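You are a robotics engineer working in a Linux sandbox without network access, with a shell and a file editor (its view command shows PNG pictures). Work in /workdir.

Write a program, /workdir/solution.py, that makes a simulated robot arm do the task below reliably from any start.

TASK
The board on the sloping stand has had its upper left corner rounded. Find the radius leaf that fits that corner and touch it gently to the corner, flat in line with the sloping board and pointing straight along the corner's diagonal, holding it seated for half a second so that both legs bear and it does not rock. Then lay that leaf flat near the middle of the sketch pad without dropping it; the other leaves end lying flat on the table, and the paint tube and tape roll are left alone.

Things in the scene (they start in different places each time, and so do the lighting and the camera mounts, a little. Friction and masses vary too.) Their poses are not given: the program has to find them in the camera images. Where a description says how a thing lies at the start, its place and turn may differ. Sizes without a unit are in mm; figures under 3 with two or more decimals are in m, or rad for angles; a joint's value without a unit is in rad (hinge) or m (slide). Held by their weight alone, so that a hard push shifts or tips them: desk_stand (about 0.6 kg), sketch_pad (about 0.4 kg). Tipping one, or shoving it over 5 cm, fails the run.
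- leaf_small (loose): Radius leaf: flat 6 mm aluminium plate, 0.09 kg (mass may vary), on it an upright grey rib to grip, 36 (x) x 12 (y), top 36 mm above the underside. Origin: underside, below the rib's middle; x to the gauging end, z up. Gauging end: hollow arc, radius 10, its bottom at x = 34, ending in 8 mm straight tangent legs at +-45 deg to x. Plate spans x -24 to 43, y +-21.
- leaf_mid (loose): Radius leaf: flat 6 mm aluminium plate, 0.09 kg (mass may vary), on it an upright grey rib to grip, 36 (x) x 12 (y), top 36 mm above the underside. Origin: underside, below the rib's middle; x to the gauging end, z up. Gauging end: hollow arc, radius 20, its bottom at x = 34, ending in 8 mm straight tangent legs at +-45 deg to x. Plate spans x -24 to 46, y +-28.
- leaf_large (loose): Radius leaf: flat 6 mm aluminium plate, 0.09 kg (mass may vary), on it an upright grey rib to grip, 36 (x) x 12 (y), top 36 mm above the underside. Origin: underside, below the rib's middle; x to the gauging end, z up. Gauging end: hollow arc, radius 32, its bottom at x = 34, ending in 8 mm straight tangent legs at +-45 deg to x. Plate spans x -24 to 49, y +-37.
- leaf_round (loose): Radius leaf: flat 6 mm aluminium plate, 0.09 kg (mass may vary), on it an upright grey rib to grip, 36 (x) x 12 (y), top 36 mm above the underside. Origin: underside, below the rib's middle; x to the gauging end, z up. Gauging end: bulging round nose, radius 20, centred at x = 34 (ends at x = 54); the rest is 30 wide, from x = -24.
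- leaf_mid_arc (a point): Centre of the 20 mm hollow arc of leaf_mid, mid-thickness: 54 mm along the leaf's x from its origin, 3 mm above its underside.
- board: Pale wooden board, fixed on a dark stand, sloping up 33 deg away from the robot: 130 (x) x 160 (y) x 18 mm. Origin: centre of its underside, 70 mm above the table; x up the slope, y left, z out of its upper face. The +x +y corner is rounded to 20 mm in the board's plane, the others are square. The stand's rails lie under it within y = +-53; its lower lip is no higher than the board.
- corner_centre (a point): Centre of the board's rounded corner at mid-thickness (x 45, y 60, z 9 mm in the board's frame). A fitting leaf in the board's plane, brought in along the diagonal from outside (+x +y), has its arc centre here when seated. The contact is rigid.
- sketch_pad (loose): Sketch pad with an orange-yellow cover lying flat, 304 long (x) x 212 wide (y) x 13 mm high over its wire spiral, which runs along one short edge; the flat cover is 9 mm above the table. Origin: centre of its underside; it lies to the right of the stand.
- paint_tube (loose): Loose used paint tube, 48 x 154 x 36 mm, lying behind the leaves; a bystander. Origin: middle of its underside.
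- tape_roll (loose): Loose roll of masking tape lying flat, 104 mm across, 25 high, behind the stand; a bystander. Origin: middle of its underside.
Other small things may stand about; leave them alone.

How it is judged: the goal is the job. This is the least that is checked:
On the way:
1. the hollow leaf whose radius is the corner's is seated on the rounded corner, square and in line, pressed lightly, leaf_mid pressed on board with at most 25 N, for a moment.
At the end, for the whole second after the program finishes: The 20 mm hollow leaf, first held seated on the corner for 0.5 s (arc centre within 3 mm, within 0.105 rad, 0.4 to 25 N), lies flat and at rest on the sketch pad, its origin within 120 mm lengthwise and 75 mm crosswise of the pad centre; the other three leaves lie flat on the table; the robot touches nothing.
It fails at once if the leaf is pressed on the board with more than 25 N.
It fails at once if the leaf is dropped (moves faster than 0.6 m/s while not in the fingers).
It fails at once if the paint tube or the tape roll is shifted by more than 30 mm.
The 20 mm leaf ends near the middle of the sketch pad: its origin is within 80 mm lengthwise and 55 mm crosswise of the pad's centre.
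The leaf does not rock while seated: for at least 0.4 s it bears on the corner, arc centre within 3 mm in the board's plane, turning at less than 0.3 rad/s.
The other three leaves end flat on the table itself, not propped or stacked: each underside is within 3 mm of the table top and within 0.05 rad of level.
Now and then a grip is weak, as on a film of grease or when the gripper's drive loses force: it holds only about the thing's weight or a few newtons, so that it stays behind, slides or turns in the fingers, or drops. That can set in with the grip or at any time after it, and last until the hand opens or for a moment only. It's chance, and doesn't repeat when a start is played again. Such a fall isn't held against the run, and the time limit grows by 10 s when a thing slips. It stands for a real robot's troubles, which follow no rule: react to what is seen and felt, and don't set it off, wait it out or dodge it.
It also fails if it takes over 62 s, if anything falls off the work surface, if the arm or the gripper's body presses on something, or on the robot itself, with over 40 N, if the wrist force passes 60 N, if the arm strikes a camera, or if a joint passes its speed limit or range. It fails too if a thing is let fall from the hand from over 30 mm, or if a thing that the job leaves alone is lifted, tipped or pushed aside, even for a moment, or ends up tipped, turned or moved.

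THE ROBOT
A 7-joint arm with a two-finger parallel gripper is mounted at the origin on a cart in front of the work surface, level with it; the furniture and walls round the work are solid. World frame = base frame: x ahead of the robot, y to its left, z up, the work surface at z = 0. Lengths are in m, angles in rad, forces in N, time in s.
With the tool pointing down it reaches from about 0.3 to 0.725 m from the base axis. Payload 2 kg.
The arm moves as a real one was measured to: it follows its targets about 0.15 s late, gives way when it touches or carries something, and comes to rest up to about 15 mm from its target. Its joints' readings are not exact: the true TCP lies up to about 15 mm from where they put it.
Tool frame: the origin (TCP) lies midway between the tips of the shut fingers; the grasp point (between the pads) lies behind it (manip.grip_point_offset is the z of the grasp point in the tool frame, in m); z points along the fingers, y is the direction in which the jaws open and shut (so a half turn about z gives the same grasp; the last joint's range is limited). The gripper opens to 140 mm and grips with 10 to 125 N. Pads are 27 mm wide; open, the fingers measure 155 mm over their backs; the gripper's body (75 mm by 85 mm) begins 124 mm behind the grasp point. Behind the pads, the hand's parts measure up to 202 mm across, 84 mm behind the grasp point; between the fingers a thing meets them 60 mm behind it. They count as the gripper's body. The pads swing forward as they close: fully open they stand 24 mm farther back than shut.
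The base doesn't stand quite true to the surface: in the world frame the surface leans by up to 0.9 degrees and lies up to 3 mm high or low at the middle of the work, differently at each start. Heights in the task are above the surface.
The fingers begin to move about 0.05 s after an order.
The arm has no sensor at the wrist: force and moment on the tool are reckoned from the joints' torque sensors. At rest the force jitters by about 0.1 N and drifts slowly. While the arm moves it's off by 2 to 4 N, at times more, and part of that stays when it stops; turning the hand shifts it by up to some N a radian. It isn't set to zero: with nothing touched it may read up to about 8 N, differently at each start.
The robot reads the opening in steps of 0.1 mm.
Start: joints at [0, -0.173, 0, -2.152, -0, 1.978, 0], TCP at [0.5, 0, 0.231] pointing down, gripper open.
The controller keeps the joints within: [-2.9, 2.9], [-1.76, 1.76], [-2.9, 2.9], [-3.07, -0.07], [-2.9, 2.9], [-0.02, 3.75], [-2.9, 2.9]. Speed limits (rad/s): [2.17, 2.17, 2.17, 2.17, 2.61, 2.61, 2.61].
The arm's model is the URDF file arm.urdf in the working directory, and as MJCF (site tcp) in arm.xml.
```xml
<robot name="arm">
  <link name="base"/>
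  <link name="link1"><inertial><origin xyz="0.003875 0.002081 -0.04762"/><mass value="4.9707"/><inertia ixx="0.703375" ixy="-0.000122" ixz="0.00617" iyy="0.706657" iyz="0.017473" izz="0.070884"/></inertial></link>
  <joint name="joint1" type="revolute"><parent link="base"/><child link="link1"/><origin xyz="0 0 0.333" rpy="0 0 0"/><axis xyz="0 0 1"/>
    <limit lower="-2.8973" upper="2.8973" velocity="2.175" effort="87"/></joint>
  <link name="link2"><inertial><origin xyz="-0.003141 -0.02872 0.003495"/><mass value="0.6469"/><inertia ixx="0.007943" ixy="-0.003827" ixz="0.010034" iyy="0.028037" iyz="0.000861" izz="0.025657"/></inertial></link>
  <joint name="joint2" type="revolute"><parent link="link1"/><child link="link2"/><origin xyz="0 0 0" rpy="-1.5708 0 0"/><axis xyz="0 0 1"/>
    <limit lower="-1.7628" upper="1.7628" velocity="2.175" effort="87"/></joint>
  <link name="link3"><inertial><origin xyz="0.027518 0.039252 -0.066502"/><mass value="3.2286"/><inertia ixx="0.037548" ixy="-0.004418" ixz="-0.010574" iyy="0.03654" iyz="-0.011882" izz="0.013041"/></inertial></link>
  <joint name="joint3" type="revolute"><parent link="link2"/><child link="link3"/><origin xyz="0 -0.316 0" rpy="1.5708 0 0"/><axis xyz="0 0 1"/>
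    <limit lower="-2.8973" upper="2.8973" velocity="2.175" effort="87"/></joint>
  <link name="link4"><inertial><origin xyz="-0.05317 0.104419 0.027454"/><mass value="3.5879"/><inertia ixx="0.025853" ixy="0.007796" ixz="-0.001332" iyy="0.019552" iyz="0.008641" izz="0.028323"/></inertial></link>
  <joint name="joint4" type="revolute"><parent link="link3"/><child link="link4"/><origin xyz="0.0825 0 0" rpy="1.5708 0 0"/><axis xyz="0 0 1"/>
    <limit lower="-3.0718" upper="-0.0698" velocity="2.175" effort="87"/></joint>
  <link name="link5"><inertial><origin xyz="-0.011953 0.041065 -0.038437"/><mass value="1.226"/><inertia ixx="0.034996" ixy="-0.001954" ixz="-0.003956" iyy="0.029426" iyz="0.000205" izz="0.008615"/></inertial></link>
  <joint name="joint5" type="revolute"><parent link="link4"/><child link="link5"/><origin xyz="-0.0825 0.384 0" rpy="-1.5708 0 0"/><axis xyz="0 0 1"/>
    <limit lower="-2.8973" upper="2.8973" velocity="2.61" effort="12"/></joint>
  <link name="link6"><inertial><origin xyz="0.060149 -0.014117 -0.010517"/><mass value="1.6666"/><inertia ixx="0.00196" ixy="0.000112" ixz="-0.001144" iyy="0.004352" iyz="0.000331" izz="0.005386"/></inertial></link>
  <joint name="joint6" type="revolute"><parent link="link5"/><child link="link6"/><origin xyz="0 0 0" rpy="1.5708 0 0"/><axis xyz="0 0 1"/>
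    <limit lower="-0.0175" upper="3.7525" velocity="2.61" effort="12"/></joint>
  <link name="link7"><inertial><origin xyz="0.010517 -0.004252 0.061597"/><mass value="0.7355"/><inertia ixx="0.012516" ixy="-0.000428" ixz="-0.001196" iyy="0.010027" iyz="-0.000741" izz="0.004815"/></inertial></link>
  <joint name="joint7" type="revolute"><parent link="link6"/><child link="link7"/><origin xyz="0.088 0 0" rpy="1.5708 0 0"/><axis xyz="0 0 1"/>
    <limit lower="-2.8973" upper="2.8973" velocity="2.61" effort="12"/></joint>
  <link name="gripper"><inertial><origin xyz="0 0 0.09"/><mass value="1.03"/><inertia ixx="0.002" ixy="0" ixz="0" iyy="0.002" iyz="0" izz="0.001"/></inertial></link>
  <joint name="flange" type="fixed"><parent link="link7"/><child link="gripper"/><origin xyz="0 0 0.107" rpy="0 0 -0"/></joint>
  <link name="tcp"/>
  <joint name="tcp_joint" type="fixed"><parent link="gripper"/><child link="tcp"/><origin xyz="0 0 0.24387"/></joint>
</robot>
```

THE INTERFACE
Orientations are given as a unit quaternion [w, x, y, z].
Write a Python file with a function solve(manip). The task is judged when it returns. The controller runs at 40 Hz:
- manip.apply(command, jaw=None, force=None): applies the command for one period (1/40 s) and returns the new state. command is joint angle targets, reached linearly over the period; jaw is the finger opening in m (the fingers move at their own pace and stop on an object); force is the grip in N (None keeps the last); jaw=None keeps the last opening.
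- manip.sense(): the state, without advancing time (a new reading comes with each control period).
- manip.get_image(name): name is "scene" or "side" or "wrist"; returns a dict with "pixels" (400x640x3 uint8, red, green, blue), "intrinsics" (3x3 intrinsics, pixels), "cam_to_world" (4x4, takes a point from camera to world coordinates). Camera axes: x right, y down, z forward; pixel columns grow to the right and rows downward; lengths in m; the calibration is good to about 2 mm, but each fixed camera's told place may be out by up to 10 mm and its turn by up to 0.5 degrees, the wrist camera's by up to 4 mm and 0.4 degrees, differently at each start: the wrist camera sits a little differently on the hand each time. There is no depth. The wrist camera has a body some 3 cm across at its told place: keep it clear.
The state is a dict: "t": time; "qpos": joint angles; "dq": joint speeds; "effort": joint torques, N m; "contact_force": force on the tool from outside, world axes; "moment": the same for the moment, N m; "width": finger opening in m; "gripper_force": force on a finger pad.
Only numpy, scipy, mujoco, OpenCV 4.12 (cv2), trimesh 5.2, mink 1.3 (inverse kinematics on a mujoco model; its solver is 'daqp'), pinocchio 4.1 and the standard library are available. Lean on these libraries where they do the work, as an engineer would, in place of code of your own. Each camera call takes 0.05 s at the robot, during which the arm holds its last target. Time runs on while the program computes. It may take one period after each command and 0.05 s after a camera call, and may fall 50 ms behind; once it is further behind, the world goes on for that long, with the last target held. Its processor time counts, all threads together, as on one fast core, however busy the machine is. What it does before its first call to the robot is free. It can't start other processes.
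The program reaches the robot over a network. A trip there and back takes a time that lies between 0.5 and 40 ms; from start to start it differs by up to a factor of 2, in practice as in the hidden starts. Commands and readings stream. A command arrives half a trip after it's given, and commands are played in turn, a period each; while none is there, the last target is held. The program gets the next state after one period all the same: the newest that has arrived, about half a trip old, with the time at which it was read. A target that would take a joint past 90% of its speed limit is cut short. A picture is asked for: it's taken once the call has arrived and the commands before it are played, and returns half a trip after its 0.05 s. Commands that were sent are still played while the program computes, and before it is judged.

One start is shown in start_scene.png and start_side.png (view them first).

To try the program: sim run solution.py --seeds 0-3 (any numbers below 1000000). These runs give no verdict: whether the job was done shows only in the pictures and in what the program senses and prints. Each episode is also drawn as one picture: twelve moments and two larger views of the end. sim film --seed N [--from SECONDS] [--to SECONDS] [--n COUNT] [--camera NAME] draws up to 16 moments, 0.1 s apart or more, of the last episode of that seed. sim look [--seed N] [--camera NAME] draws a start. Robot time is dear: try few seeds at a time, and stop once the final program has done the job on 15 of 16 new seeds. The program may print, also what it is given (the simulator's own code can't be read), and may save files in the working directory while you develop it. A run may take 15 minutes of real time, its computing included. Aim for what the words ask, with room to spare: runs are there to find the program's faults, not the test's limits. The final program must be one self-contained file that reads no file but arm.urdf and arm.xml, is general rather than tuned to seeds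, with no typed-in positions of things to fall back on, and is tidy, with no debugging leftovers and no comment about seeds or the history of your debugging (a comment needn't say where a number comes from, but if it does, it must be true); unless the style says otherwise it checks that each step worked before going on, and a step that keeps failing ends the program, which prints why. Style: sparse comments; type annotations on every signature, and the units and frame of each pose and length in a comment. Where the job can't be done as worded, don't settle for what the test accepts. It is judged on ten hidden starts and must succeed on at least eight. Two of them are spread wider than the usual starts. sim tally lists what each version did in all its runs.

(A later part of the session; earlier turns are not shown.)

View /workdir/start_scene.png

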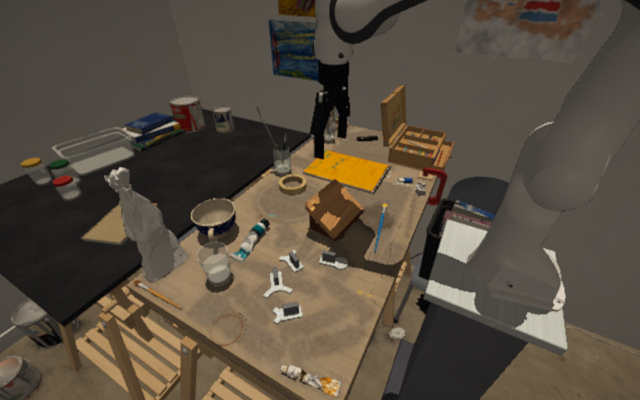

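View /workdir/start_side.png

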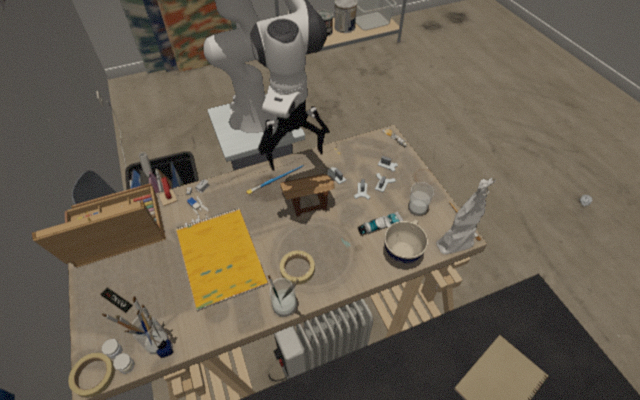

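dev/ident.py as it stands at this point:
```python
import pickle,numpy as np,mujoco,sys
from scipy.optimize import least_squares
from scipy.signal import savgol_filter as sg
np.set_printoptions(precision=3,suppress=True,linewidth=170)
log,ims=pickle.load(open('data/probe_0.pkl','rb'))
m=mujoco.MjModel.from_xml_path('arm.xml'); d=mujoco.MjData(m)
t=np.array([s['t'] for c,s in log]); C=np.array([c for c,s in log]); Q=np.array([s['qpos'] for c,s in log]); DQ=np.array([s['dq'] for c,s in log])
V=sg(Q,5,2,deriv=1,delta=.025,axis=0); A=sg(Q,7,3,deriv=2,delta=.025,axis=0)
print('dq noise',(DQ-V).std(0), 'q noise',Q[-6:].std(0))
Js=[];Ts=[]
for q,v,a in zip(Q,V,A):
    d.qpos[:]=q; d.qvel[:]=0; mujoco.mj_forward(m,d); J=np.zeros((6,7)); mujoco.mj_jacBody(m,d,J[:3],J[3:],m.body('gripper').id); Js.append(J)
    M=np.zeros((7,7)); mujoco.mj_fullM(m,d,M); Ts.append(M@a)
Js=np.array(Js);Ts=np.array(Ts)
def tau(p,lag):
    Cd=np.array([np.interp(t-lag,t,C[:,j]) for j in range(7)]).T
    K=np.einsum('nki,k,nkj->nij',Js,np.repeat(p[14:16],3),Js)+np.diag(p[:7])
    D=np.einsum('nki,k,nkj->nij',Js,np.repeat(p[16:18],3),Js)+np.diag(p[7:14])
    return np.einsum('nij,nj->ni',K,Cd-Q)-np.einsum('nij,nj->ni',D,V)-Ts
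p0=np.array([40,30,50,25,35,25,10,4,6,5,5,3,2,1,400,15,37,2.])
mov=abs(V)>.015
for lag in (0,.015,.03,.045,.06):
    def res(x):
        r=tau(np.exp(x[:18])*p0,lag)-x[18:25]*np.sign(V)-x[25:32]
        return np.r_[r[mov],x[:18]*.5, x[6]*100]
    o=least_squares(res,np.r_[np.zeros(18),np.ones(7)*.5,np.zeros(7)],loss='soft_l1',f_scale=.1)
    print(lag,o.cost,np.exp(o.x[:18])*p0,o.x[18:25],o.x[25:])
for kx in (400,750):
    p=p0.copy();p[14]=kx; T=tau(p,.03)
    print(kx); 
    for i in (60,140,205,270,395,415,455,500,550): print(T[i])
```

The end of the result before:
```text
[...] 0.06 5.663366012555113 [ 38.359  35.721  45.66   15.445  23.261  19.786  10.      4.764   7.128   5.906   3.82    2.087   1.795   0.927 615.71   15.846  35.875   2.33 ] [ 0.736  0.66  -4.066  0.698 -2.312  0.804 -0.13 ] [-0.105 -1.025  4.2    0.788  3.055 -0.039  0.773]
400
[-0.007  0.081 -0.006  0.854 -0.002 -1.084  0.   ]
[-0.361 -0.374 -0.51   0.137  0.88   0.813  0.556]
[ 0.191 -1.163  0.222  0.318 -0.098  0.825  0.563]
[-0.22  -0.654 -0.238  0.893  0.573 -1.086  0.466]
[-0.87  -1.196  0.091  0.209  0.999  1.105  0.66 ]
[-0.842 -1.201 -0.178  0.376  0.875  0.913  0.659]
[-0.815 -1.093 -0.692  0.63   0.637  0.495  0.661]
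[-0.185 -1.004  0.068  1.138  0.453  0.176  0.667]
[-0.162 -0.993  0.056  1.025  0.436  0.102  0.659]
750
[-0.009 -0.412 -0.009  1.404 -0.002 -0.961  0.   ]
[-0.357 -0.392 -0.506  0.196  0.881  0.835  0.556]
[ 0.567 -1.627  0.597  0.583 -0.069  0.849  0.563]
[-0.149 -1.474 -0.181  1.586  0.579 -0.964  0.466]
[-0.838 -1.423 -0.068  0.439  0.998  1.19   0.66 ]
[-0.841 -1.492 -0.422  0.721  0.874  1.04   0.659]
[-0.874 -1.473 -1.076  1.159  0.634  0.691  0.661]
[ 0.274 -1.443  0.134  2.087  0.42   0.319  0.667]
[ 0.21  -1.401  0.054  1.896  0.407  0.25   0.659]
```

```bash
cd /workdir; cat > dev/probe2.py <<'E'
import numpy as np, pickle, os
src=open('dev/probe.py').read(); exec(src[:src.index('def solve')])
IDENT=%s
def solve(manip):
    s=manip.sense(); q=np.array(s['qpos']); log=[]; ims=[]
    def step(c,**k):
        s=manip.apply(c,**k); log.append((c.copy(),s)); return s
    def snap(n):
        im=manip.get_image(n); ims.append((n,im,manip.sense())); return im
    for n in('scene','side','wrist'): snap(n)
    def go(T,dur,hold=12,**k):
        nonlocal q
        q1=ik(T,q); n=int(dur*40)
        for i in range(1,n+1):
            u=i/n; step(q+(q1-q)*(10*u**3-15*u**4+6*u**5),**k)
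        q=q1
        for i in range(hold): s=step(q)
        snap('wrist')
    go(pose([.53,.24,.27],0),1.2)
    if IDENT:
        T=pose([.5,.12,.26],.8); T[:3,:3]=Ro.from_euler('y',-33,degrees=True).as_matrix()@T[:3,:3]
        go(T,1.3,jaw=.012)
        w=np.array([1.3,1.9,2.3,1.6,2.9,2.1,3.3]); w2=np.array([7,5.3,6.1,8.3,4.7,9.1,5.9])
        for i in range(400):
            t=i/40; a=min(1,t,10-t)
            step(q+a*(np.array([.04,.04,.05,.06,.08,.09,.1])*np.sin(w*t)+.015*np.sin(w2*t)*(t>5)*min(1,t-5)))
        for i in range(20): step(q)
        u=-T[:3,0].copy()
        for i in range(240):
            T[:3,3]+=u*.004/40; q=ik(T,q) if i%%8==0 else q
            if i%%8==0: T2=T.copy(); T2[:3,3]+=u*.004/5; q2=ik(T2,q)
            step(q+(q2-q)*(i%%8)/8)
    pickle.dump((log,ims),open('data/probe_%%d.pkl'%%len([f for f in os.listdir('data') if 'probe' in f]),'wb'))
E
python - <<'E'
s=open('/workdir/dev/probe2.py').read()
open('/workdir/dev/p_id.py','w').write(s%'True'); open('/workdir/dev/p_sv.py','w').write(s%'False')
E
sim run dev/p_id.py --seeds 1; sim run dev/p_sv.py --seeds 2-9; ls data
python - <<'E'
import pickle,cv2,numpy as np
r=[]
for i in range(1,10):
    log,ims=pickle.load(open('/workdir/data/probe_%d.pkl'%i,'rb'))
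    w=[im['pixels'] for n,im,s in ims if n=='wrist']; r.append(w[:2])
    print(ims[2][1]['intrinsics'][[0,0,1],[0,2,2]],ims[2][1]['cam_to_world'][:3,3])
for k in (0,1):
    cv2.imwrite('/workdir/pics/%s.png'%'ab'[k],np.vstack([np.hstack([x[k] for x in r[i:i+3]]) for i in (0,3,6)])[...,::-1])
E
```

View /workdir/pics/a.png

View /workdir/pics/b.png

```text
seed 1: ran (21.19 s)
  peaks (forces smoothed over 0.04 s; joint_speed as a share of its limit): {'wrist_N': 2.36, 'joint_speed': 0.66}
seed 1 drawn, picture: /workdir/pics/film_2_1.png
1 run
seed 2: ran (3.01 s)
  peaks (forces smoothed over 0.04 s; joint_speed as a share of its limit): {'wrist_N': 2.35, 'joint_speed': 0.26}
seed 3: ran (3.01 s)
  peaks (forces smoothed over 0.04 s; joint_speed as a share of its limit): {'wrist_N': 2.35, 'joint_speed': 0.26}
seed 4: ran (3.02 s)
  peaks (forces smoothed over 0.04 s; joint_speed as a share of its limit): {'wrist_N': 2.36, 'joint_speed': 0.26}
seed 5: ran (3.01 s)
  peaks (forces smoothed over 0.04 s; joint_speed as a share of its limit): {'wrist_N': 2.35, 'joint_speed': 0.26}
seed 6: ran (3.08 s, 0.07 s of it while the program computed)
  peaks (forces smoothed over 0.04 s; joint_speed as a share of its limit): {'wrist_N': 2.35, 'joint_speed': 0.26}
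seed 7: ran (3.02 s)
  peaks (forces smoothed over 0.04 s; joint_speed as a share of its limit): {'wrist_N': 2.37, 'joint_speed': 0.26}
seed 8: ran (3.01 s)
  peaks (forces smoothed over 0.04 s; joint_speed as a share of its limit): {'wrist_N': 2.35, 'joint_speed': 0.26}
seed 9: ran (3.01 s)
  peaks (forces smoothed over 0.04 s; joint_speed as a share of its limit): {'wrist_N': 2.35, 'joint_speed': 0.26}
seed 2 drawn, picture: /workdir/pics/film_10_2.png
seed 3 drawn, picture: /workdir/pics/film_10_3.png
seed 4 drawn, picture: /workdir/pics/film_10_4.png
seed 5 drawn, picture: /workdir/pics/film_10_5.png
seed 6 drawn, picture: /workdir/pics/film_10_6.png
seed 7 drawn, picture: /workdir/pics/film_10_7.png
seed 8 drawn, picture: /workdir/pics/film_10_8.png
seed 9 drawn, picture: /workdir/pics/film_10_9.png
8 run
probe_0.pkl
probe_1.pkl
probe_2.pkl
probe_3.pkl
probe_4.pkl
probe_5.pkl
probe_6.pkl
probe_7.pkl
probe_8.pkl
probe_9.pkl
[412.32359417 322.93453895 198.77241905] [0.41852808 0.00431589 0.45449811]
[412.32359417 322.93453895 198.77241905] [0.41852594 0.00431371 0.45450708]
[412.32359417 322.93453895 198.77241905] [0.41851613 0.00431462 0.45450561]
[412.32359417 322.93453895 198.77241905] [0.41852758 0.00431335 0.45450316]
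[412.32359417 322.93453895 198.77241905] [0.41852433 0.0043168  0.45449983]
[412.32359417 322.93453895 198.77241905] [0.41852755 0.00431557 0.45449821]
[412.32359417 322.93453895 198.77241905] [0.41851667 0.00431787 0.45450905]
[412.32359417 322.93453895 198.77241905] [0.4185304  0.00431377 0.45450588]
[412.32359417 322.93453895 198.77241905] [0.41852776 0.00431536 0.45449852]
```

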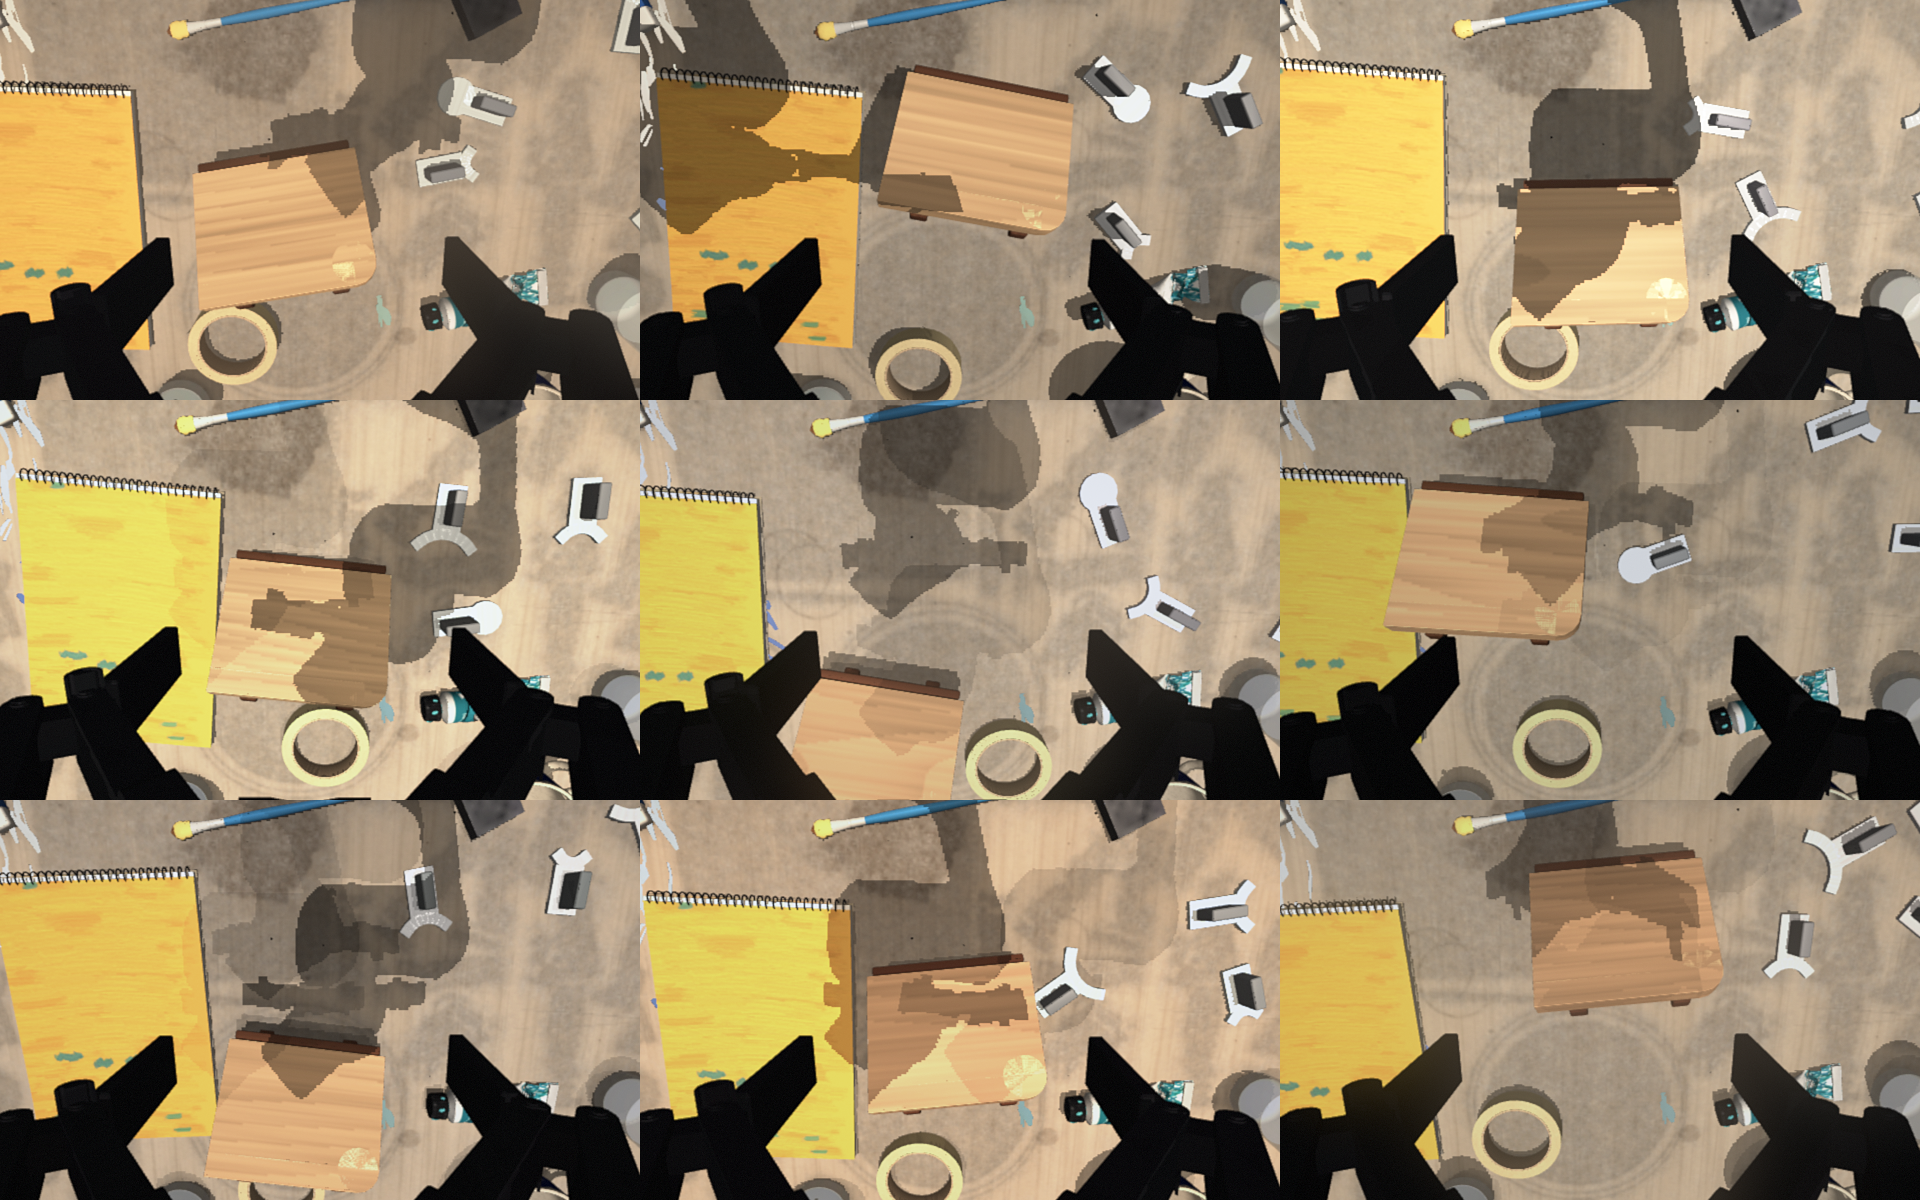

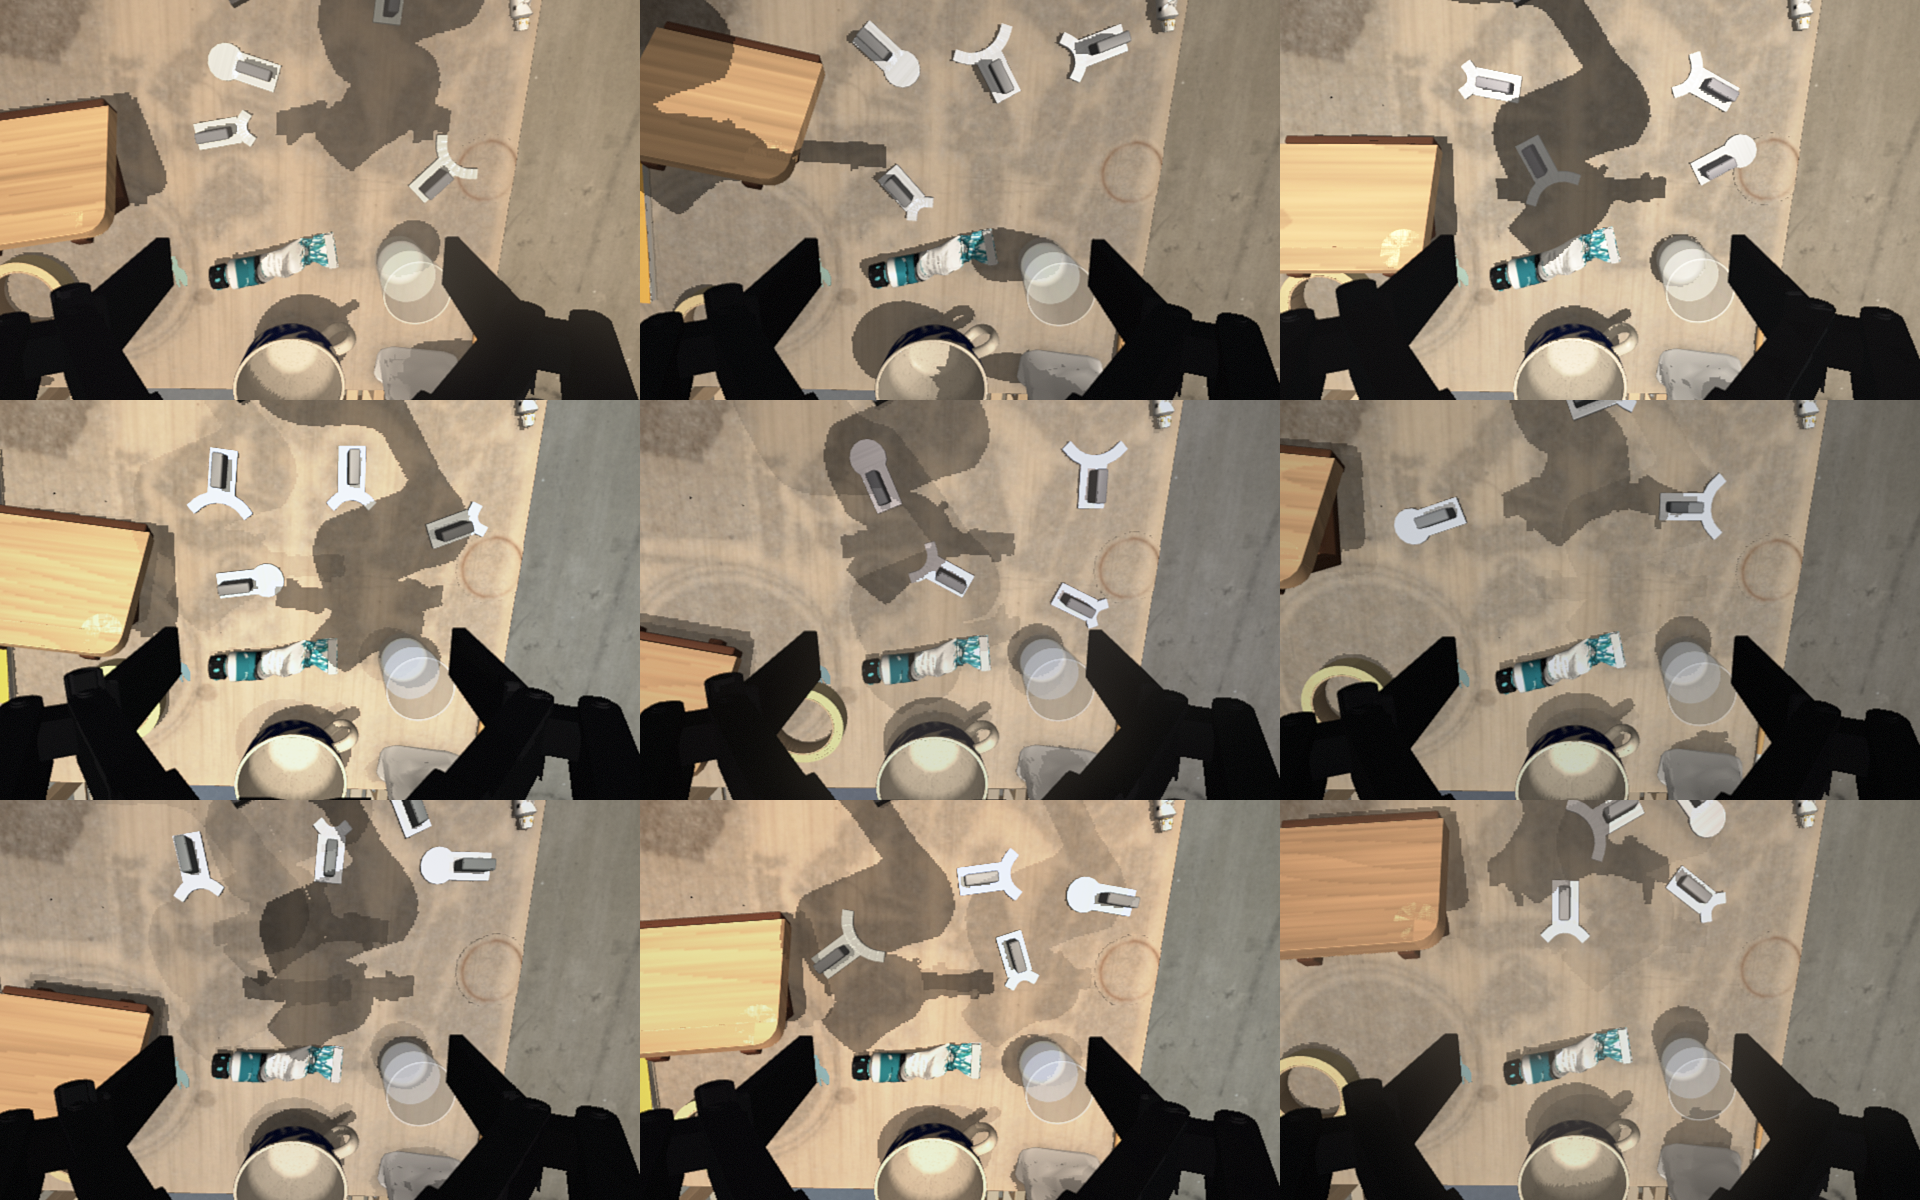

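```bash
cd /workdir; sed -i "s/probe_0/probe_1/; s/for lag in (0,.015,.03,.045,.06)/for lag in (.015,.03,.045,.06,.075,.09)/; /^for kx/,\$d" dev/ident.py; python dev/ident.py
python - <<'E'
import pickle,cv2,numpy as np
np.set_printoptions(precision=2,suppress=True,linewidth=170)
r=[]
for i in range(1,10):
    log,ims=pickle.load(open('/workdir/data/probe_%d.pkl'%i,'rb'))
    w=[im['pixels'] for n,im,s in ims if n=='wrist']
    if i==1:
        for c,s in log[-250::8]: print('%.2f'%s['t'],s['contact_force'],s['moment'],s['dq']*10)
        cv2.imwrite('pics/b.png',w[2][...,::-1])
    L=np.log(cv2.GaussianBlur(w[0].astype(np.float32),(0,0),.7)+4); c=L[...,0]-L[...,2]; g=L[...,1]-.5*(L[...,0]+L[...,2])
    r.append(np.clip((c-np.median(c))*300+128,0,255).astype(np.uint8))
cv2.imwrite('/workdir/pics/a.png',np.vstack([np.hstack(r[i:i+3]) for i in (0,3,6)]))
E
```

View /workdir/pics/a.png

View /workdir/pics/b.png

```text
dq noise [0.002 0.002 0.002 0.003 0.003 0.003 0.004] q noise [0. 0. 0. 0. 0. 0. 0.]
0.015 15.583057734108381 [ 19.828  21.367  22.785   5.571   7.07   10.856   9.996   3.997   5.129   3.587   2.006   1.302   1.371   1.707 353.587   2.668  37.552   0.361] [0.363 0.486 0.386 0.438 0.144 0.365 0.284] [ 0.029 -0.529 -0.011  0.516 -0.008  0.068 -0.015]
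0.03 12.400025635083677 [ 23.118  21.925  27.065   7.924  10.154  12.857   9.997   4.265   5.185   3.911   2.575   1.566   1.446   1.537 411.867   4.276  38.235   0.636] [0.433 0.535 0.449 0.506 0.218 0.449 0.32 ] [ 0.03  -0.6   -0.01   0.603 -0.011  0.074 -0.018]
0.045 9.06604979665391 [ 27.071  22.488  32.227  11.334  15.266  15.238   9.998   4.536   5.277   4.231   3.314   1.969   1.497   1.361 483.798   6.551  38.333   0.984] [0.518 0.592 0.523 0.593 0.339 0.553 0.364] [ 0.034 -0.688 -0.011  0.717 -0.015  0.082 -0.02 ]
0.06 5.916053746229631 [ 31.343  23.294  38.226  15.696  21.888  18.2     9.998   4.694   5.43    4.494   4.175   2.352   1.528   1.181 573.083   9.475  37.714   1.378] [0.619 0.663 0.604 0.701 0.498 0.679 0.413] [ 0.039 -0.8   -0.015  0.873 -0.02   0.093 -0.018]
0.075 4.8188131100053955 [ 35.575  25.454  45.298  21.779  27.248  22.192  10.      4.722   5.758   4.706   5.252   2.407   1.561   0.985 683.115  12.456  35.961   1.714] [0.731 0.77  0.692 0.837 0.637 0.834 0.459] [ 0.039 -0.941 -0.029  1.073 -0.024  0.109 -0.014]
0.09 8.769144770598013 [ 38.981  28.902  51.938  30.102  27.659  25.041  10.      4.696   6.07    4.698   6.468   2.012   1.367   0.806 774.778  14.101  30.081   1.769] [0.813 0.885 0.767 0.961 0.66  0.944 0.48 ] [ 0.038 -1.065 -0.042  1.249 -0.023  0.122 -0.014]
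13.66 [ 0.23 -0.54 -0.1 ] [-0.01  1.15 -0.06] [-0.   -0.01  0.01  0.03 -0.04 -0.01  0.01]
13.86 [ 0.44  0.08 -0.69] [-0.04  1.17 -0.02] [-0.04 -0.    0.03  0.01  0.01  0.02 -0.02]
14.06 [ 0.37  0.19 -0.81] [-0.05  1.18 -0.01] [-0.01  0.   -0.02 -0.03  0.   -0.02  0.02]
14.26 [0.62 0.24 0.05] [-0.04  1.14 -0.01] [ 0.    0.01  0.   -0.04  0.    0.01  0.01]
14.46 [-1.43 -0.02 -1.15] [-0.05  1.16  0.05] [-0.03 -0.02 -0.01 -0.08  0.    0.03 -0.02]
14.66 [-0.78  0.79 -0.5 ] [-0.06  1.14  0.08] [-0.    0.01 -0.04 -0.05 -0.04  0.04  0.  ]
14.86 [-0.27  0.93 -0.12] [-0.03  1.12  0.08] [ 0.   -0.01 -0.03 -0.06 -0.03  0.01 -0.02]
15.06 [-0.81 -0.15 -0.06] [-0.02  1.11  0.03] [ 0.02 -0.01 -0.02 -0.02 -0.03  0.    0.01]
15.26 [-0.07 -0.71 -1.03] [-0.04  1.19 -0.07] [ 0.01  0.01 -0.02 -0.05 -0.01  0.01 -0.01]
15.46 [ 0.44 -1.52  0.38] [ 0.01  1.09 -0.13] [-0.02  0.01 -0.02 -0.05 -0.   -0.01  0.  ]
15.66 [-0.89 -1.34 -1.02] [-0.03  1.17 -0.07] [-0.01 -0.02 -0.04 -0.04 -0.03 -0.02  0.  ]
15.86 [-2.56 -0.11 -0.83] [-0.05  1.13  0.09] [ 0.02 -0.02 -0.02 -0.04 -0.03  0.   -0.02]
16.06 [-2.81 -1.33  0.57] [0.02 1.01 0.02] [ 0.02 -0.1  -0.05 -0.1  -0.05  0.01  0.02]
16.26 [-2.27 -0.65  0.85] [0.03 1.01 0.05] [ 0.01 -0.11 -0.04 -0.09  0.01  0.01  0.05]
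16.46 [-1.08 -0.95  0.82] [ 0.04  1.02 -0.02] [-0.   -0.09 -0.06 -0.1   0.01 -0.01 -0.01]
16.66 [-1.61  0.44  1.59] [0.04 0.97 0.09] [ 0.05 -0.13 -0.04 -0.1  -0.03 -0.01  0.02]
16.86 [-1.25  0.53  1.13] [0.02 1.01 0.08] [-0.   -0.09 -0.04 -0.11 -0.03 -0.01 -0.02]
17.06 [-1.19 -0.82  1.43] [ 0.04  1.   -0.01] [-0.01 -0.13 -0.09 -0.1  -0.03  0.02 -0.02]
17.26 [-1.28  0.62  1.32] [0.03 0.98 0.1 ] [-0.   -0.1  -0.05 -0.1  -0.02 -0.01  0.01]
17.46 [0.14 0.34 0.95] [0.   1.03 0.02] [ 0.01 -0.11 -0.04 -0.11 -0.03 -0.03 -0.02]
17.66 [-0.85  0.29  0.04] [-0.02  1.08  0.06] [ 0.01 -0.06 -0.05 -0.1  -0.05  0.    0.01]
17.86 [0.32 2.07 1.49] [-0.    0.97  0.14] [-0.01 -0.1  -0.03 -0.11  0.   -0.01  0.  ]
18.06 [-0.59  0.67  0.4 ] [-0.02  1.08  0.08] [-0.02 -0.1  -0.06 -0.1  -0.03  0.03  0.02]
18.26 [ 0.41 -1.61  1.24] [ 0.07  1.02 -0.13] [ 0.02 -0.11 -0.02 -0.1  -0.04 -0.02  0.03]
18.46 [-1.57 -1.64  1.24] [ 0.06  1.   -0.03] [-0.   -0.08 -0.07 -0.12 -0.03 -0.01 -0.03]
18.66 [ 0.24 -1.24  1.02] [ 0.07  1.05 -0.1 ] [-0.   -0.08 -0.05 -0.09 -0.01 -0.    0.01]
18.86 [ 0.66 -1.8   0.53] [ 0.04  1.08 -0.16] [-0.   -0.06 -0.07 -0.11  0.02  0.   -0.01]
19.06 [ 0.52 -3.01  0.03] [ 0.03  1.12 -0.26] [ 0.02 -0.09 -0.07 -0.09 -0.02  0.01 -0.01]
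19.26 [ 0.75 -2.38  0.88] [ 0.06  1.06 -0.19] [ 0.   -0.11 -0.05 -0.13 -0.04  0.    0.02]
19.46 [ 1.5  -2.34  0.11] [ 0.04  1.12 -0.23] [-0.03 -0.09 -0.08 -0.12 -0.02 -0.01 -0.01]
19.66 [-0.23 -1.15  0.5 ] [ 0.03  1.09 -0.08] [-0.01 -0.11 -0.03 -0.09 -0.03  0.01  0.02]
19.86 [-0.57 -2.7  -1.1 ] [-0.01  1.18 -0.19] [-0.02 -0.11 -0.04 -0.11 -0.01  0.01 -0.  ]
```

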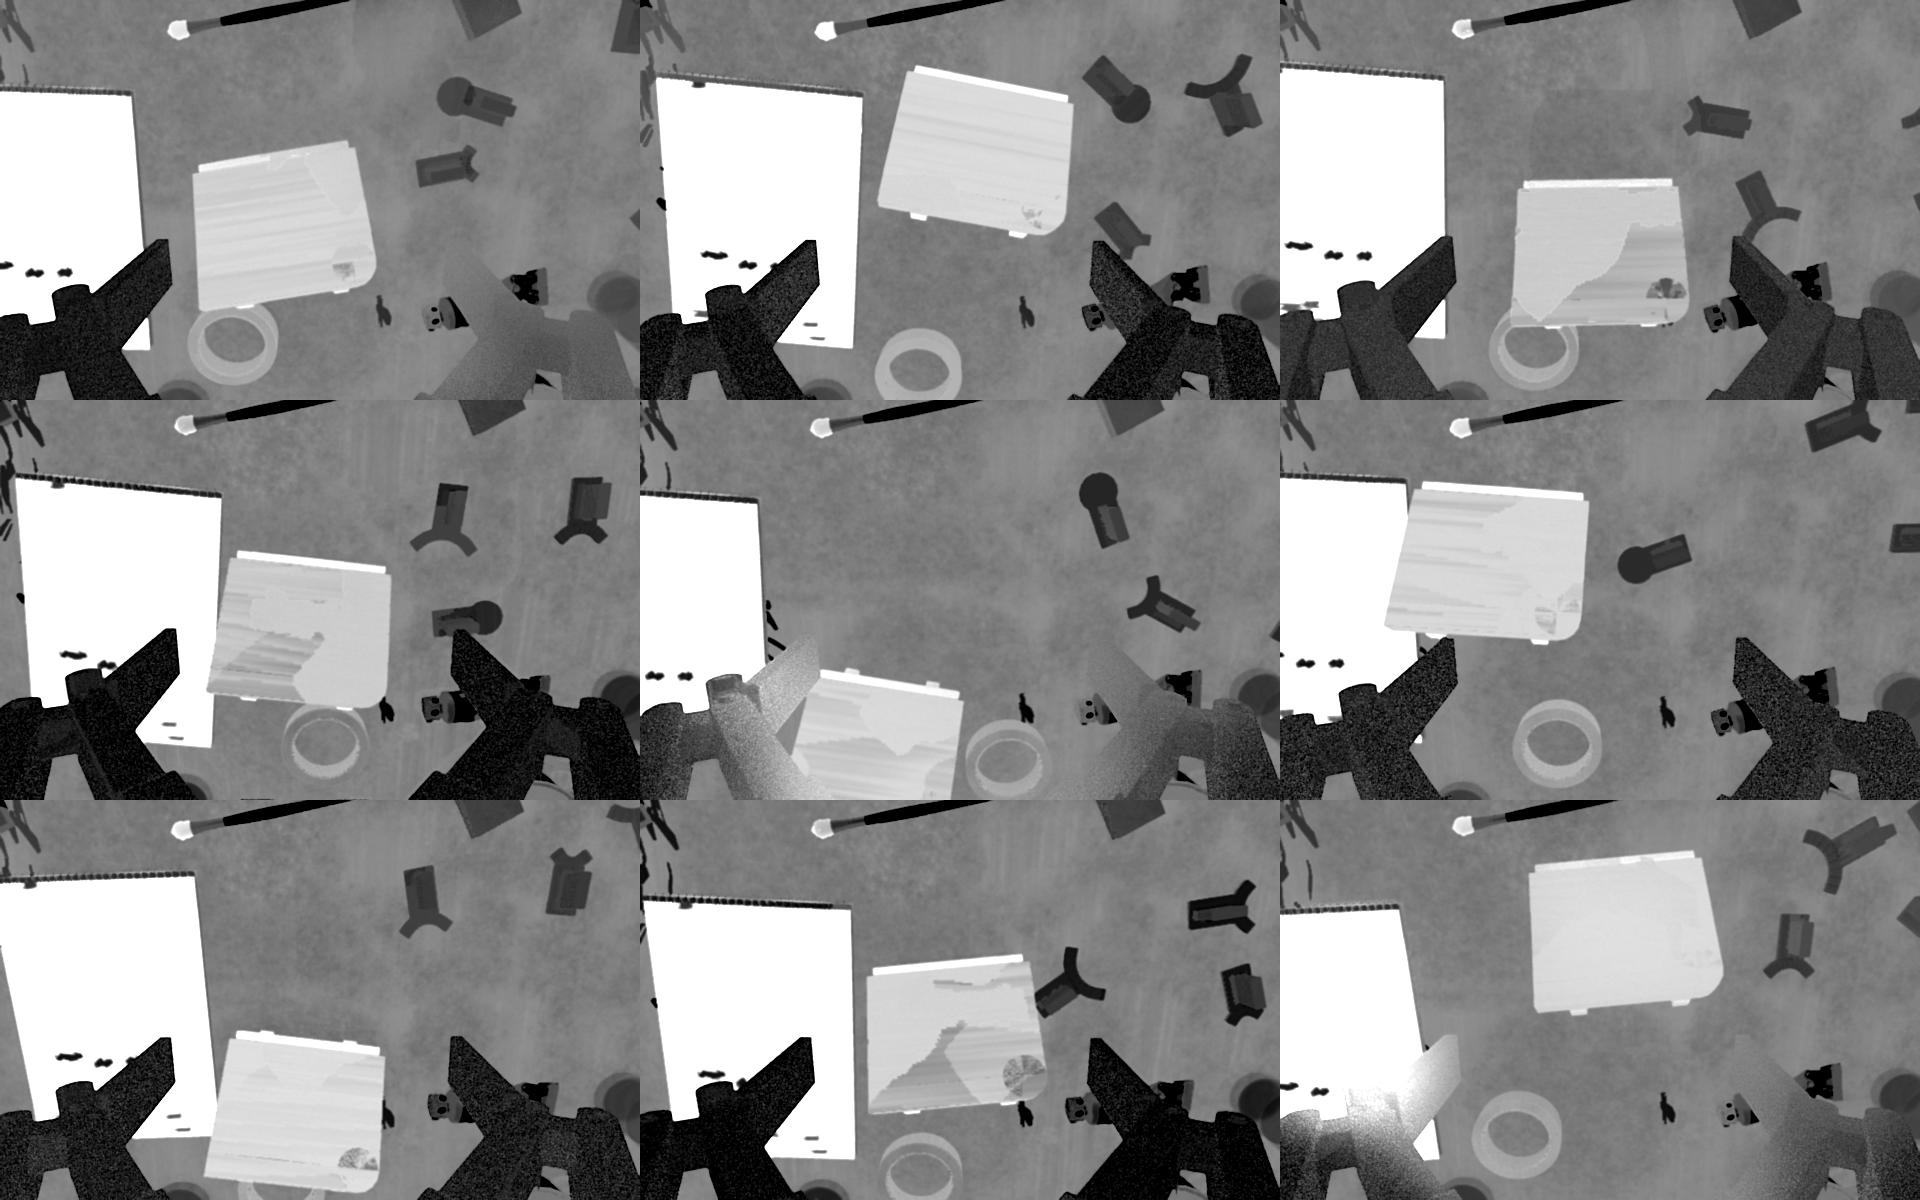

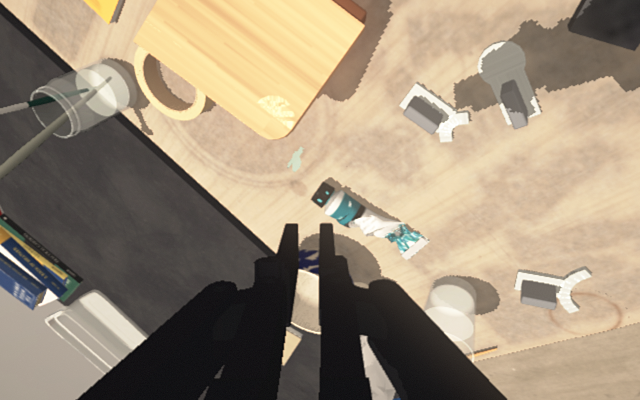

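```bash
cd /workdir; cat > dev/part_arm.py <<'E'
"""Gauge the board's rounded corner with the fitting radius leaf, then lay the leaf on the pad.

Units are m, rad, N and s unless a comment says mm or px. A pose is a 4x4 matrix that takes
points from a thing's own frame to the world (base) frame, unless its comment names another.
"""
from __future__ import annotations

from collections import deque
from dataclasses import dataclass
from typing import Any, Callable, Iterator

import cv2
import mink
import mujoco
import numpy as np
from scipy.optimize import least_squares
from scipy.spatial.transform import Rotation
from scipy.special import ndtr

cv2.setNumThreads(1)
Array = np.ndarray
DT = 0.025


class Failure(Exception):
    """A step that cannot be completed."""


class Slip(Exception):
    """The leaf has moved in the fingers or left them."""


# ---------------------------------------------------------------- poses

def pose(position: Any = (0, 0, 0), rotvec: Any = (0, 0, 0)) -> Array:
    matrix = np.eye(4)
    matrix[:3, :3] = Rotation.from_rotvec(rotvec).as_matrix()
    matrix[:3, 3] = position
    return matrix


def transform(matrix: Array, points: Array) -> Array:
    return points @ matrix[:3, :3].T + matrix[:3, 3]


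def between(start: Array, end: Array) -> Array:
    """Translation (m) and rotation vector (rad) from start to end, in start's frame."""
    step = np.linalg.inv(start) @ end
    return np.r_[step[:3, 3], Rotation.from_matrix(step[:3, :3]).as_rotvec()]


def heading(matrix: Array) -> float:
    return float(np.arctan2(matrix[1, 0], matrix[0, 0]))


def raised(matrix: Array, height: float) -> Array:
    """The same pose with its origin at a world height (m)."""
    return pose((0, 0, height - matrix[2, 3])) @ matrix


def pointing_down(position: Any, yaw: float = 0.0) -> Array:
    return pose(position, (0, 0, yaw)) @ pose(rotvec=(np.pi, 0, 0))


def ease(count: int) -> Array:
    return 0.5 - 0.5 * np.cos(np.pi * np.arange(1, count + 1) / count)


# ---------------------------------------------------------------- arm

# Impedance and friction of the arm, fitted to its logged motion. Per joint in N m/rad, N m s/rad
# and N m; at the flange in N/m and N m/rad, and in N s/m and N m s/rad.
JOINT_STIFFNESS = np.array([36.0, 26, 45, 22, 27, 22, 10])
JOINT_DAMPING = np.array([4.7, 5.8, 4.7, 5.2, 2.4, 1.6, 1.0])
JOINT_FRICTION = np.array([0.73, 0.77, 0.69, 0.84, 0.64, 0.83, 0.46])
JOINT_BIAS = np.array([0.0, -0.94, 0, 1.07, 0, 0.1, 0])
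FLANGE_STIFFNESS = np.repeat([680.0, 12.5], 3)
FLANGE_DAMPING = np.repeat([36.0, 1.7], 3)
DELAY_PERIODS = 3
JOINT_SPEED = np.array([1.0, 1.0, 1.0, 1.0, 1.3, 1.3, 1.7])  # rad/s
JOINT_MARGIN = 0.1  # rad
P=dict(ff=.8,e0=.002,ki=2.5,v0=.004)

class Arm:
    """Tracks a joint reference, offsetting the targets to cancel the arm's friction and lag."""

    def __init__(self, manip: Any) -> None:
        self.model = mujoco.MjModel.from_xml_path("arm.xml")
        self.config = mink.Configuration(self.model)
        self.tool_task = mink.FrameTask("tcp", "site", position_cost=1.0, orientation_cost=0.5)
        self.posture_task = mink.PostureTask(self.model, cost=2e-3)
        self.limits = [mink.ConfigurationLimit(self.model, min_distance_from_limits=JOINT_MARGIN)]
        self.manip = manip
        self.state = manip.sense()
        self.home = np.array(self.state["qpos"])
        self.reference = self.home.copy()
        self.history = deque([self.home] * (DELAY_PERIODS + 1), maxlen=DELAY_PERIODS + 1)
        self.trim = JOINT_BIAS.copy()  # N m, integral action
        self.command = self.home.copy()
        self.jaw: float | None = None

    def forward(self, q: Array) -> Array:
        self.config.update(q)
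        return self.config.get_transform_frame_to_world("tcp", "site").as_matrix()

    def tool(self) -> Array:
        return self.forward(self.state["qpos"])

    def jacobian(self, q: Array, point: Array | None = None) -> Array:
        """World-axes Jacobian of a point on the hand (m, world frame; default: the flange)."""
        self.config.update(q)
        hand = self.model.body("gripper").id
        jacobian = np.zeros((6, 7))
        point = self.config.data.xpos[hand] if point is None else point
        mujoco.mj_jac(self.model, self.config.data, jacobian[:3], jacobian[3:], point, hand)
        return jacobian

    def inverse(self, target: Array, seed: Array, steps: int = 3) -> Array:
        self.config.update(seed)
        self.tool_task.set_target(mink.SE3.from_matrix(target))
        self.posture_task.set_target(seed)
        for _ in range(steps):
            velocity = mink.solve_ik(self.config, [self.tool_task, self.posture_task], 1.0, "daqp",
                                     damping=1e-5, limits=self.limits)
            largest = np.abs(velocity).max()
            self.config.integrate_inplace(velocity * min(1.0, 0.3 / max(largest, 1e-9)), 1.0)
            if largest < 1e-4:
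                break
        return self.config.q.copy()

    def send(self, command: Array) -> None:
        self.command = np.clip(command, *self.model.jnt_range.T)
        self.state = self.manip.apply(self.command, jaw=self.jaw, force=60)

    def track(self, q: Array) -> None:
        speed = (q - self.reference) / DT
        error = self.history[0] - self.state["qpos"]
        jacobian = self.jacobian(q)
        stiffness = np.diag(JOINT_STIFFNESS) + jacobian.T * FLANGE_STIFFNESS @ jacobian
        damping = np.diag(JOINT_DAMPING) + jacobian.T * FLANGE_DAMPING @ jacobian
        if np.abs(speed).max() < 0.25:
            self.trim += P['ki'] * DT * stiffness @ np.clip(error, -0.01, 0.01)
            self.trim = np.clip(self.trim, JOINT_BIAS - 1.5, JOINT_BIAS + 1.5)
        friction = P['ff'] * JOINT_FRICTION * np.tanh(speed / P['v0'] + error / P['e0'])
        self.reference = q
        self.history.append(q)
        self.send(q + np.linalg.solve(stiffness, self.trim + friction + damping @ speed))
E
cat > dev/mock.py <<'E'
import sys,numpy as np,mujoco
sys.path.insert(0,'dev')
from part_arm import *
import part_arm
class Mock:
    def __init__(s,rng):
        s.m=m=mujoco.MjModel.from_xml_path('arm.xml'); m.opt.timestep=.001; m.opt.gravity[:]=0; m.opt.noslip_iterations=5
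        m.dof_frictionloss[:]=JOINT_FRICTION*rng.uniform(.85,1.3,7); m.dof_solimp[:,:2]=.999;m.dof_solref[:,0]=.004
        s.d=mujoco.MjData(m); s.d.qpos[:]=[0,-.173,0,-2.152,0,1.978,0]; s.c=[s.d.qpos.copy()]*5; s.k=rng.uniform(.95,1.15); s.bias=JOINT_BIAS+rng.normal(0,.3,7)*[.2,1,.2,1,.2,.4,0]; s.lag=rng.uniform(.035,.075)
    def sense(s): return dict(qpos=s.d.qpos.copy(),dq=s.d.qvel.copy(),t=s.d.time)
    def apply(s,c,jaw=None,force=None):
        s.c=s.c[1:]+[c]; C=np.array(s.c); J=np.zeros((6,7)); d=s.d
        mujoco.mj_forward(s.m,d); mujoco.mj_jacBody(s.m,d,J[:3],J[3:],8)
        K=np.diag(JOINT_STIFFNESS)+J.T*FLANGE_STIFFNESS@J; D=np.diag(JOINT_DAMPING)+J.T*FLANGE_DAMPING@J
        for i in range(25):
            u=3+(i+1)/25-s.lag/.025; k=int(u); t=C[k]+(C[k+1]-C[k])*(u-k)
            d.qfrc_applied[:]=s.k*(K@(t-d.qpos)-D@d.qvel)-s.bias; mujoco.mj_step(s.m,d)
        return s.sense()
def trial(seed,v=False):
    rng=np.random.default_rng(seed); a=Arm(Mock(rng)); out=[]
    T=pose(rotvec=(0,-.576,0))@pointing_down((0,0,0),.8+rng.uniform(-.2,.2)); T[:3,3]=[rng.uniform(.45,.65),.08,.19]
    q0=a.reference; q1=a.inverse(T,q0,50)
    for u in ease(60): a.track(q0+u*(q1-q0))
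    def hold(T,n):
        e=[]
        for i in range(n): a.track(a.reference); e.append(np.linalg.norm(between(T,a.tool())[:3])*1e3)
        return e
    def line(T,dp,us):
        e=[];H=[T]*3
        for u in us:
            X=T@pose(dp*u); a.track(a.inverse(X,a.reference)); H.append(X); e.append(between(H[-4],a.tool())[:3]*1e3)
        return X,np.array(e)
    e=hold(T,40); out+=[e[12],e[24],e[39]]
    T,e=line(T,np.array([.05,0,.04]),ease(40)); out.append(abs(e).max()); e=hold(T,40); out+=[e[12],e[24],e[39]]
    T,e=line(T,np.array([0,.001,-.0015]),ease(10)); e=hold(T,20); out+=[e[-1]]
    T,e=line(T,np.array([-.012,0,0]),np.arange(1,81)/80); out+=list(abs(e[40:]).max(0))
    return out
np.set_printoptions(precision=2,suppress=True,linewidth=150)
for p in [dict(ff=.8,e0=.002,ki=2.5,v0=.004),dict(ff=.8,e0=.001,ki=2.5,v0=.004),dict(ff=.6,e0=.001,ki=3,v0=.004),dict(ff=.8,e0=.002,ki=4,v0=.004),dict(ff=.9,e0=.003,ki=2.5,v0=.004),dict(ff=.7,e0=.0005,ki=1.5,v0=.002),dict(ff=0,e0=.002,ki=3,v0=.004)]:
    P.update(p); r=np.array([trial(i) for i in range(10)]); print(p,'\n',r.mean(0),'\n',r.max(0))
E
time python dev/mock.py
```

```text
{'ff': 0.8, 'e0': 0.002, 'ki': 2.5, 'v0': 0.004} 
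 [1.87 1.01 0.72 3.94 1.5  1.16 0.86 0.75 0.84 0.34 0.12] 
 [2.88 1.44 1.2  4.39 2.05 1.87 1.53 1.35 1.67 0.94 0.19]
{'ff': 0.8, 'e0': 0.001, 'ki': 2.5, 'v0': 0.004} 
 [1.85 0.95 0.54 3.7  1.38 1.13 0.82 0.49 0.88 0.26 0.17] 
 [2.67 1.6  1.   4.07 1.86 1.78 1.49 0.94 1.69 0.85 0.26]
{'ff': 0.6, 'e0': 0.001, 'ki': 3, 'v0': 0.004} 
 [1.9  0.98 0.62 3.83 2.16 1.12 0.66 0.66 1.93 0.39 0.28] 
 [3.51 1.81 0.97 4.33 3.54 2.3  1.21 1.13 2.29 0.87 0.57]
{'ff': 0.8, 'e0': 0.002, 'ki': 4, 'v0': 0.004} 
 [2.29 1.   0.62 3.98 1.62 1.82 1.47 0.7  0.81 0.31 0.41] 
 [3.64 1.8  1.16 4.57 2.9  2.44 2.16 1.28 1.95 0.85 0.8 ]
{'ff': 0.9, 'e0': 0.003, 'ki': 2.5, 'v0': 0.004} 
 [2.08 1.11 0.89 4.17 1.51 1.41 1.16 0.72 0.44 0.21 0.11] 
 [3.21 1.92 1.88 4.49 2.54 2.41 2.22 1.57 1.23 0.73 0.18]
{'ff': 0.7, 'e0': 0.0005, 'ki': 1.5, 'v0': 0.002} 
 [1.66 1.34 0.93 3.78 1.92 1.   0.8  0.98 1.41 0.35 0.05] 
 [2.74 2.21 1.63 4.14 2.86 1.94 1.91 1.51 2.21 0.91 0.09]
{'ff': 0, 'e0': 0.002, 'ki': 3, 'v0': 0.004} 
 [3.94 4.59 3.03 7.24 2.43 2.36 1.72 2.44 3.12 1.1  1.34] 
 [ 5.67  6.97  6.1  11.17  4.64  5.15  5.33  3.03  5.35  2.26  2.74]

real	0m35.638s
user	0m25.235s
sys	0m0.677s
```

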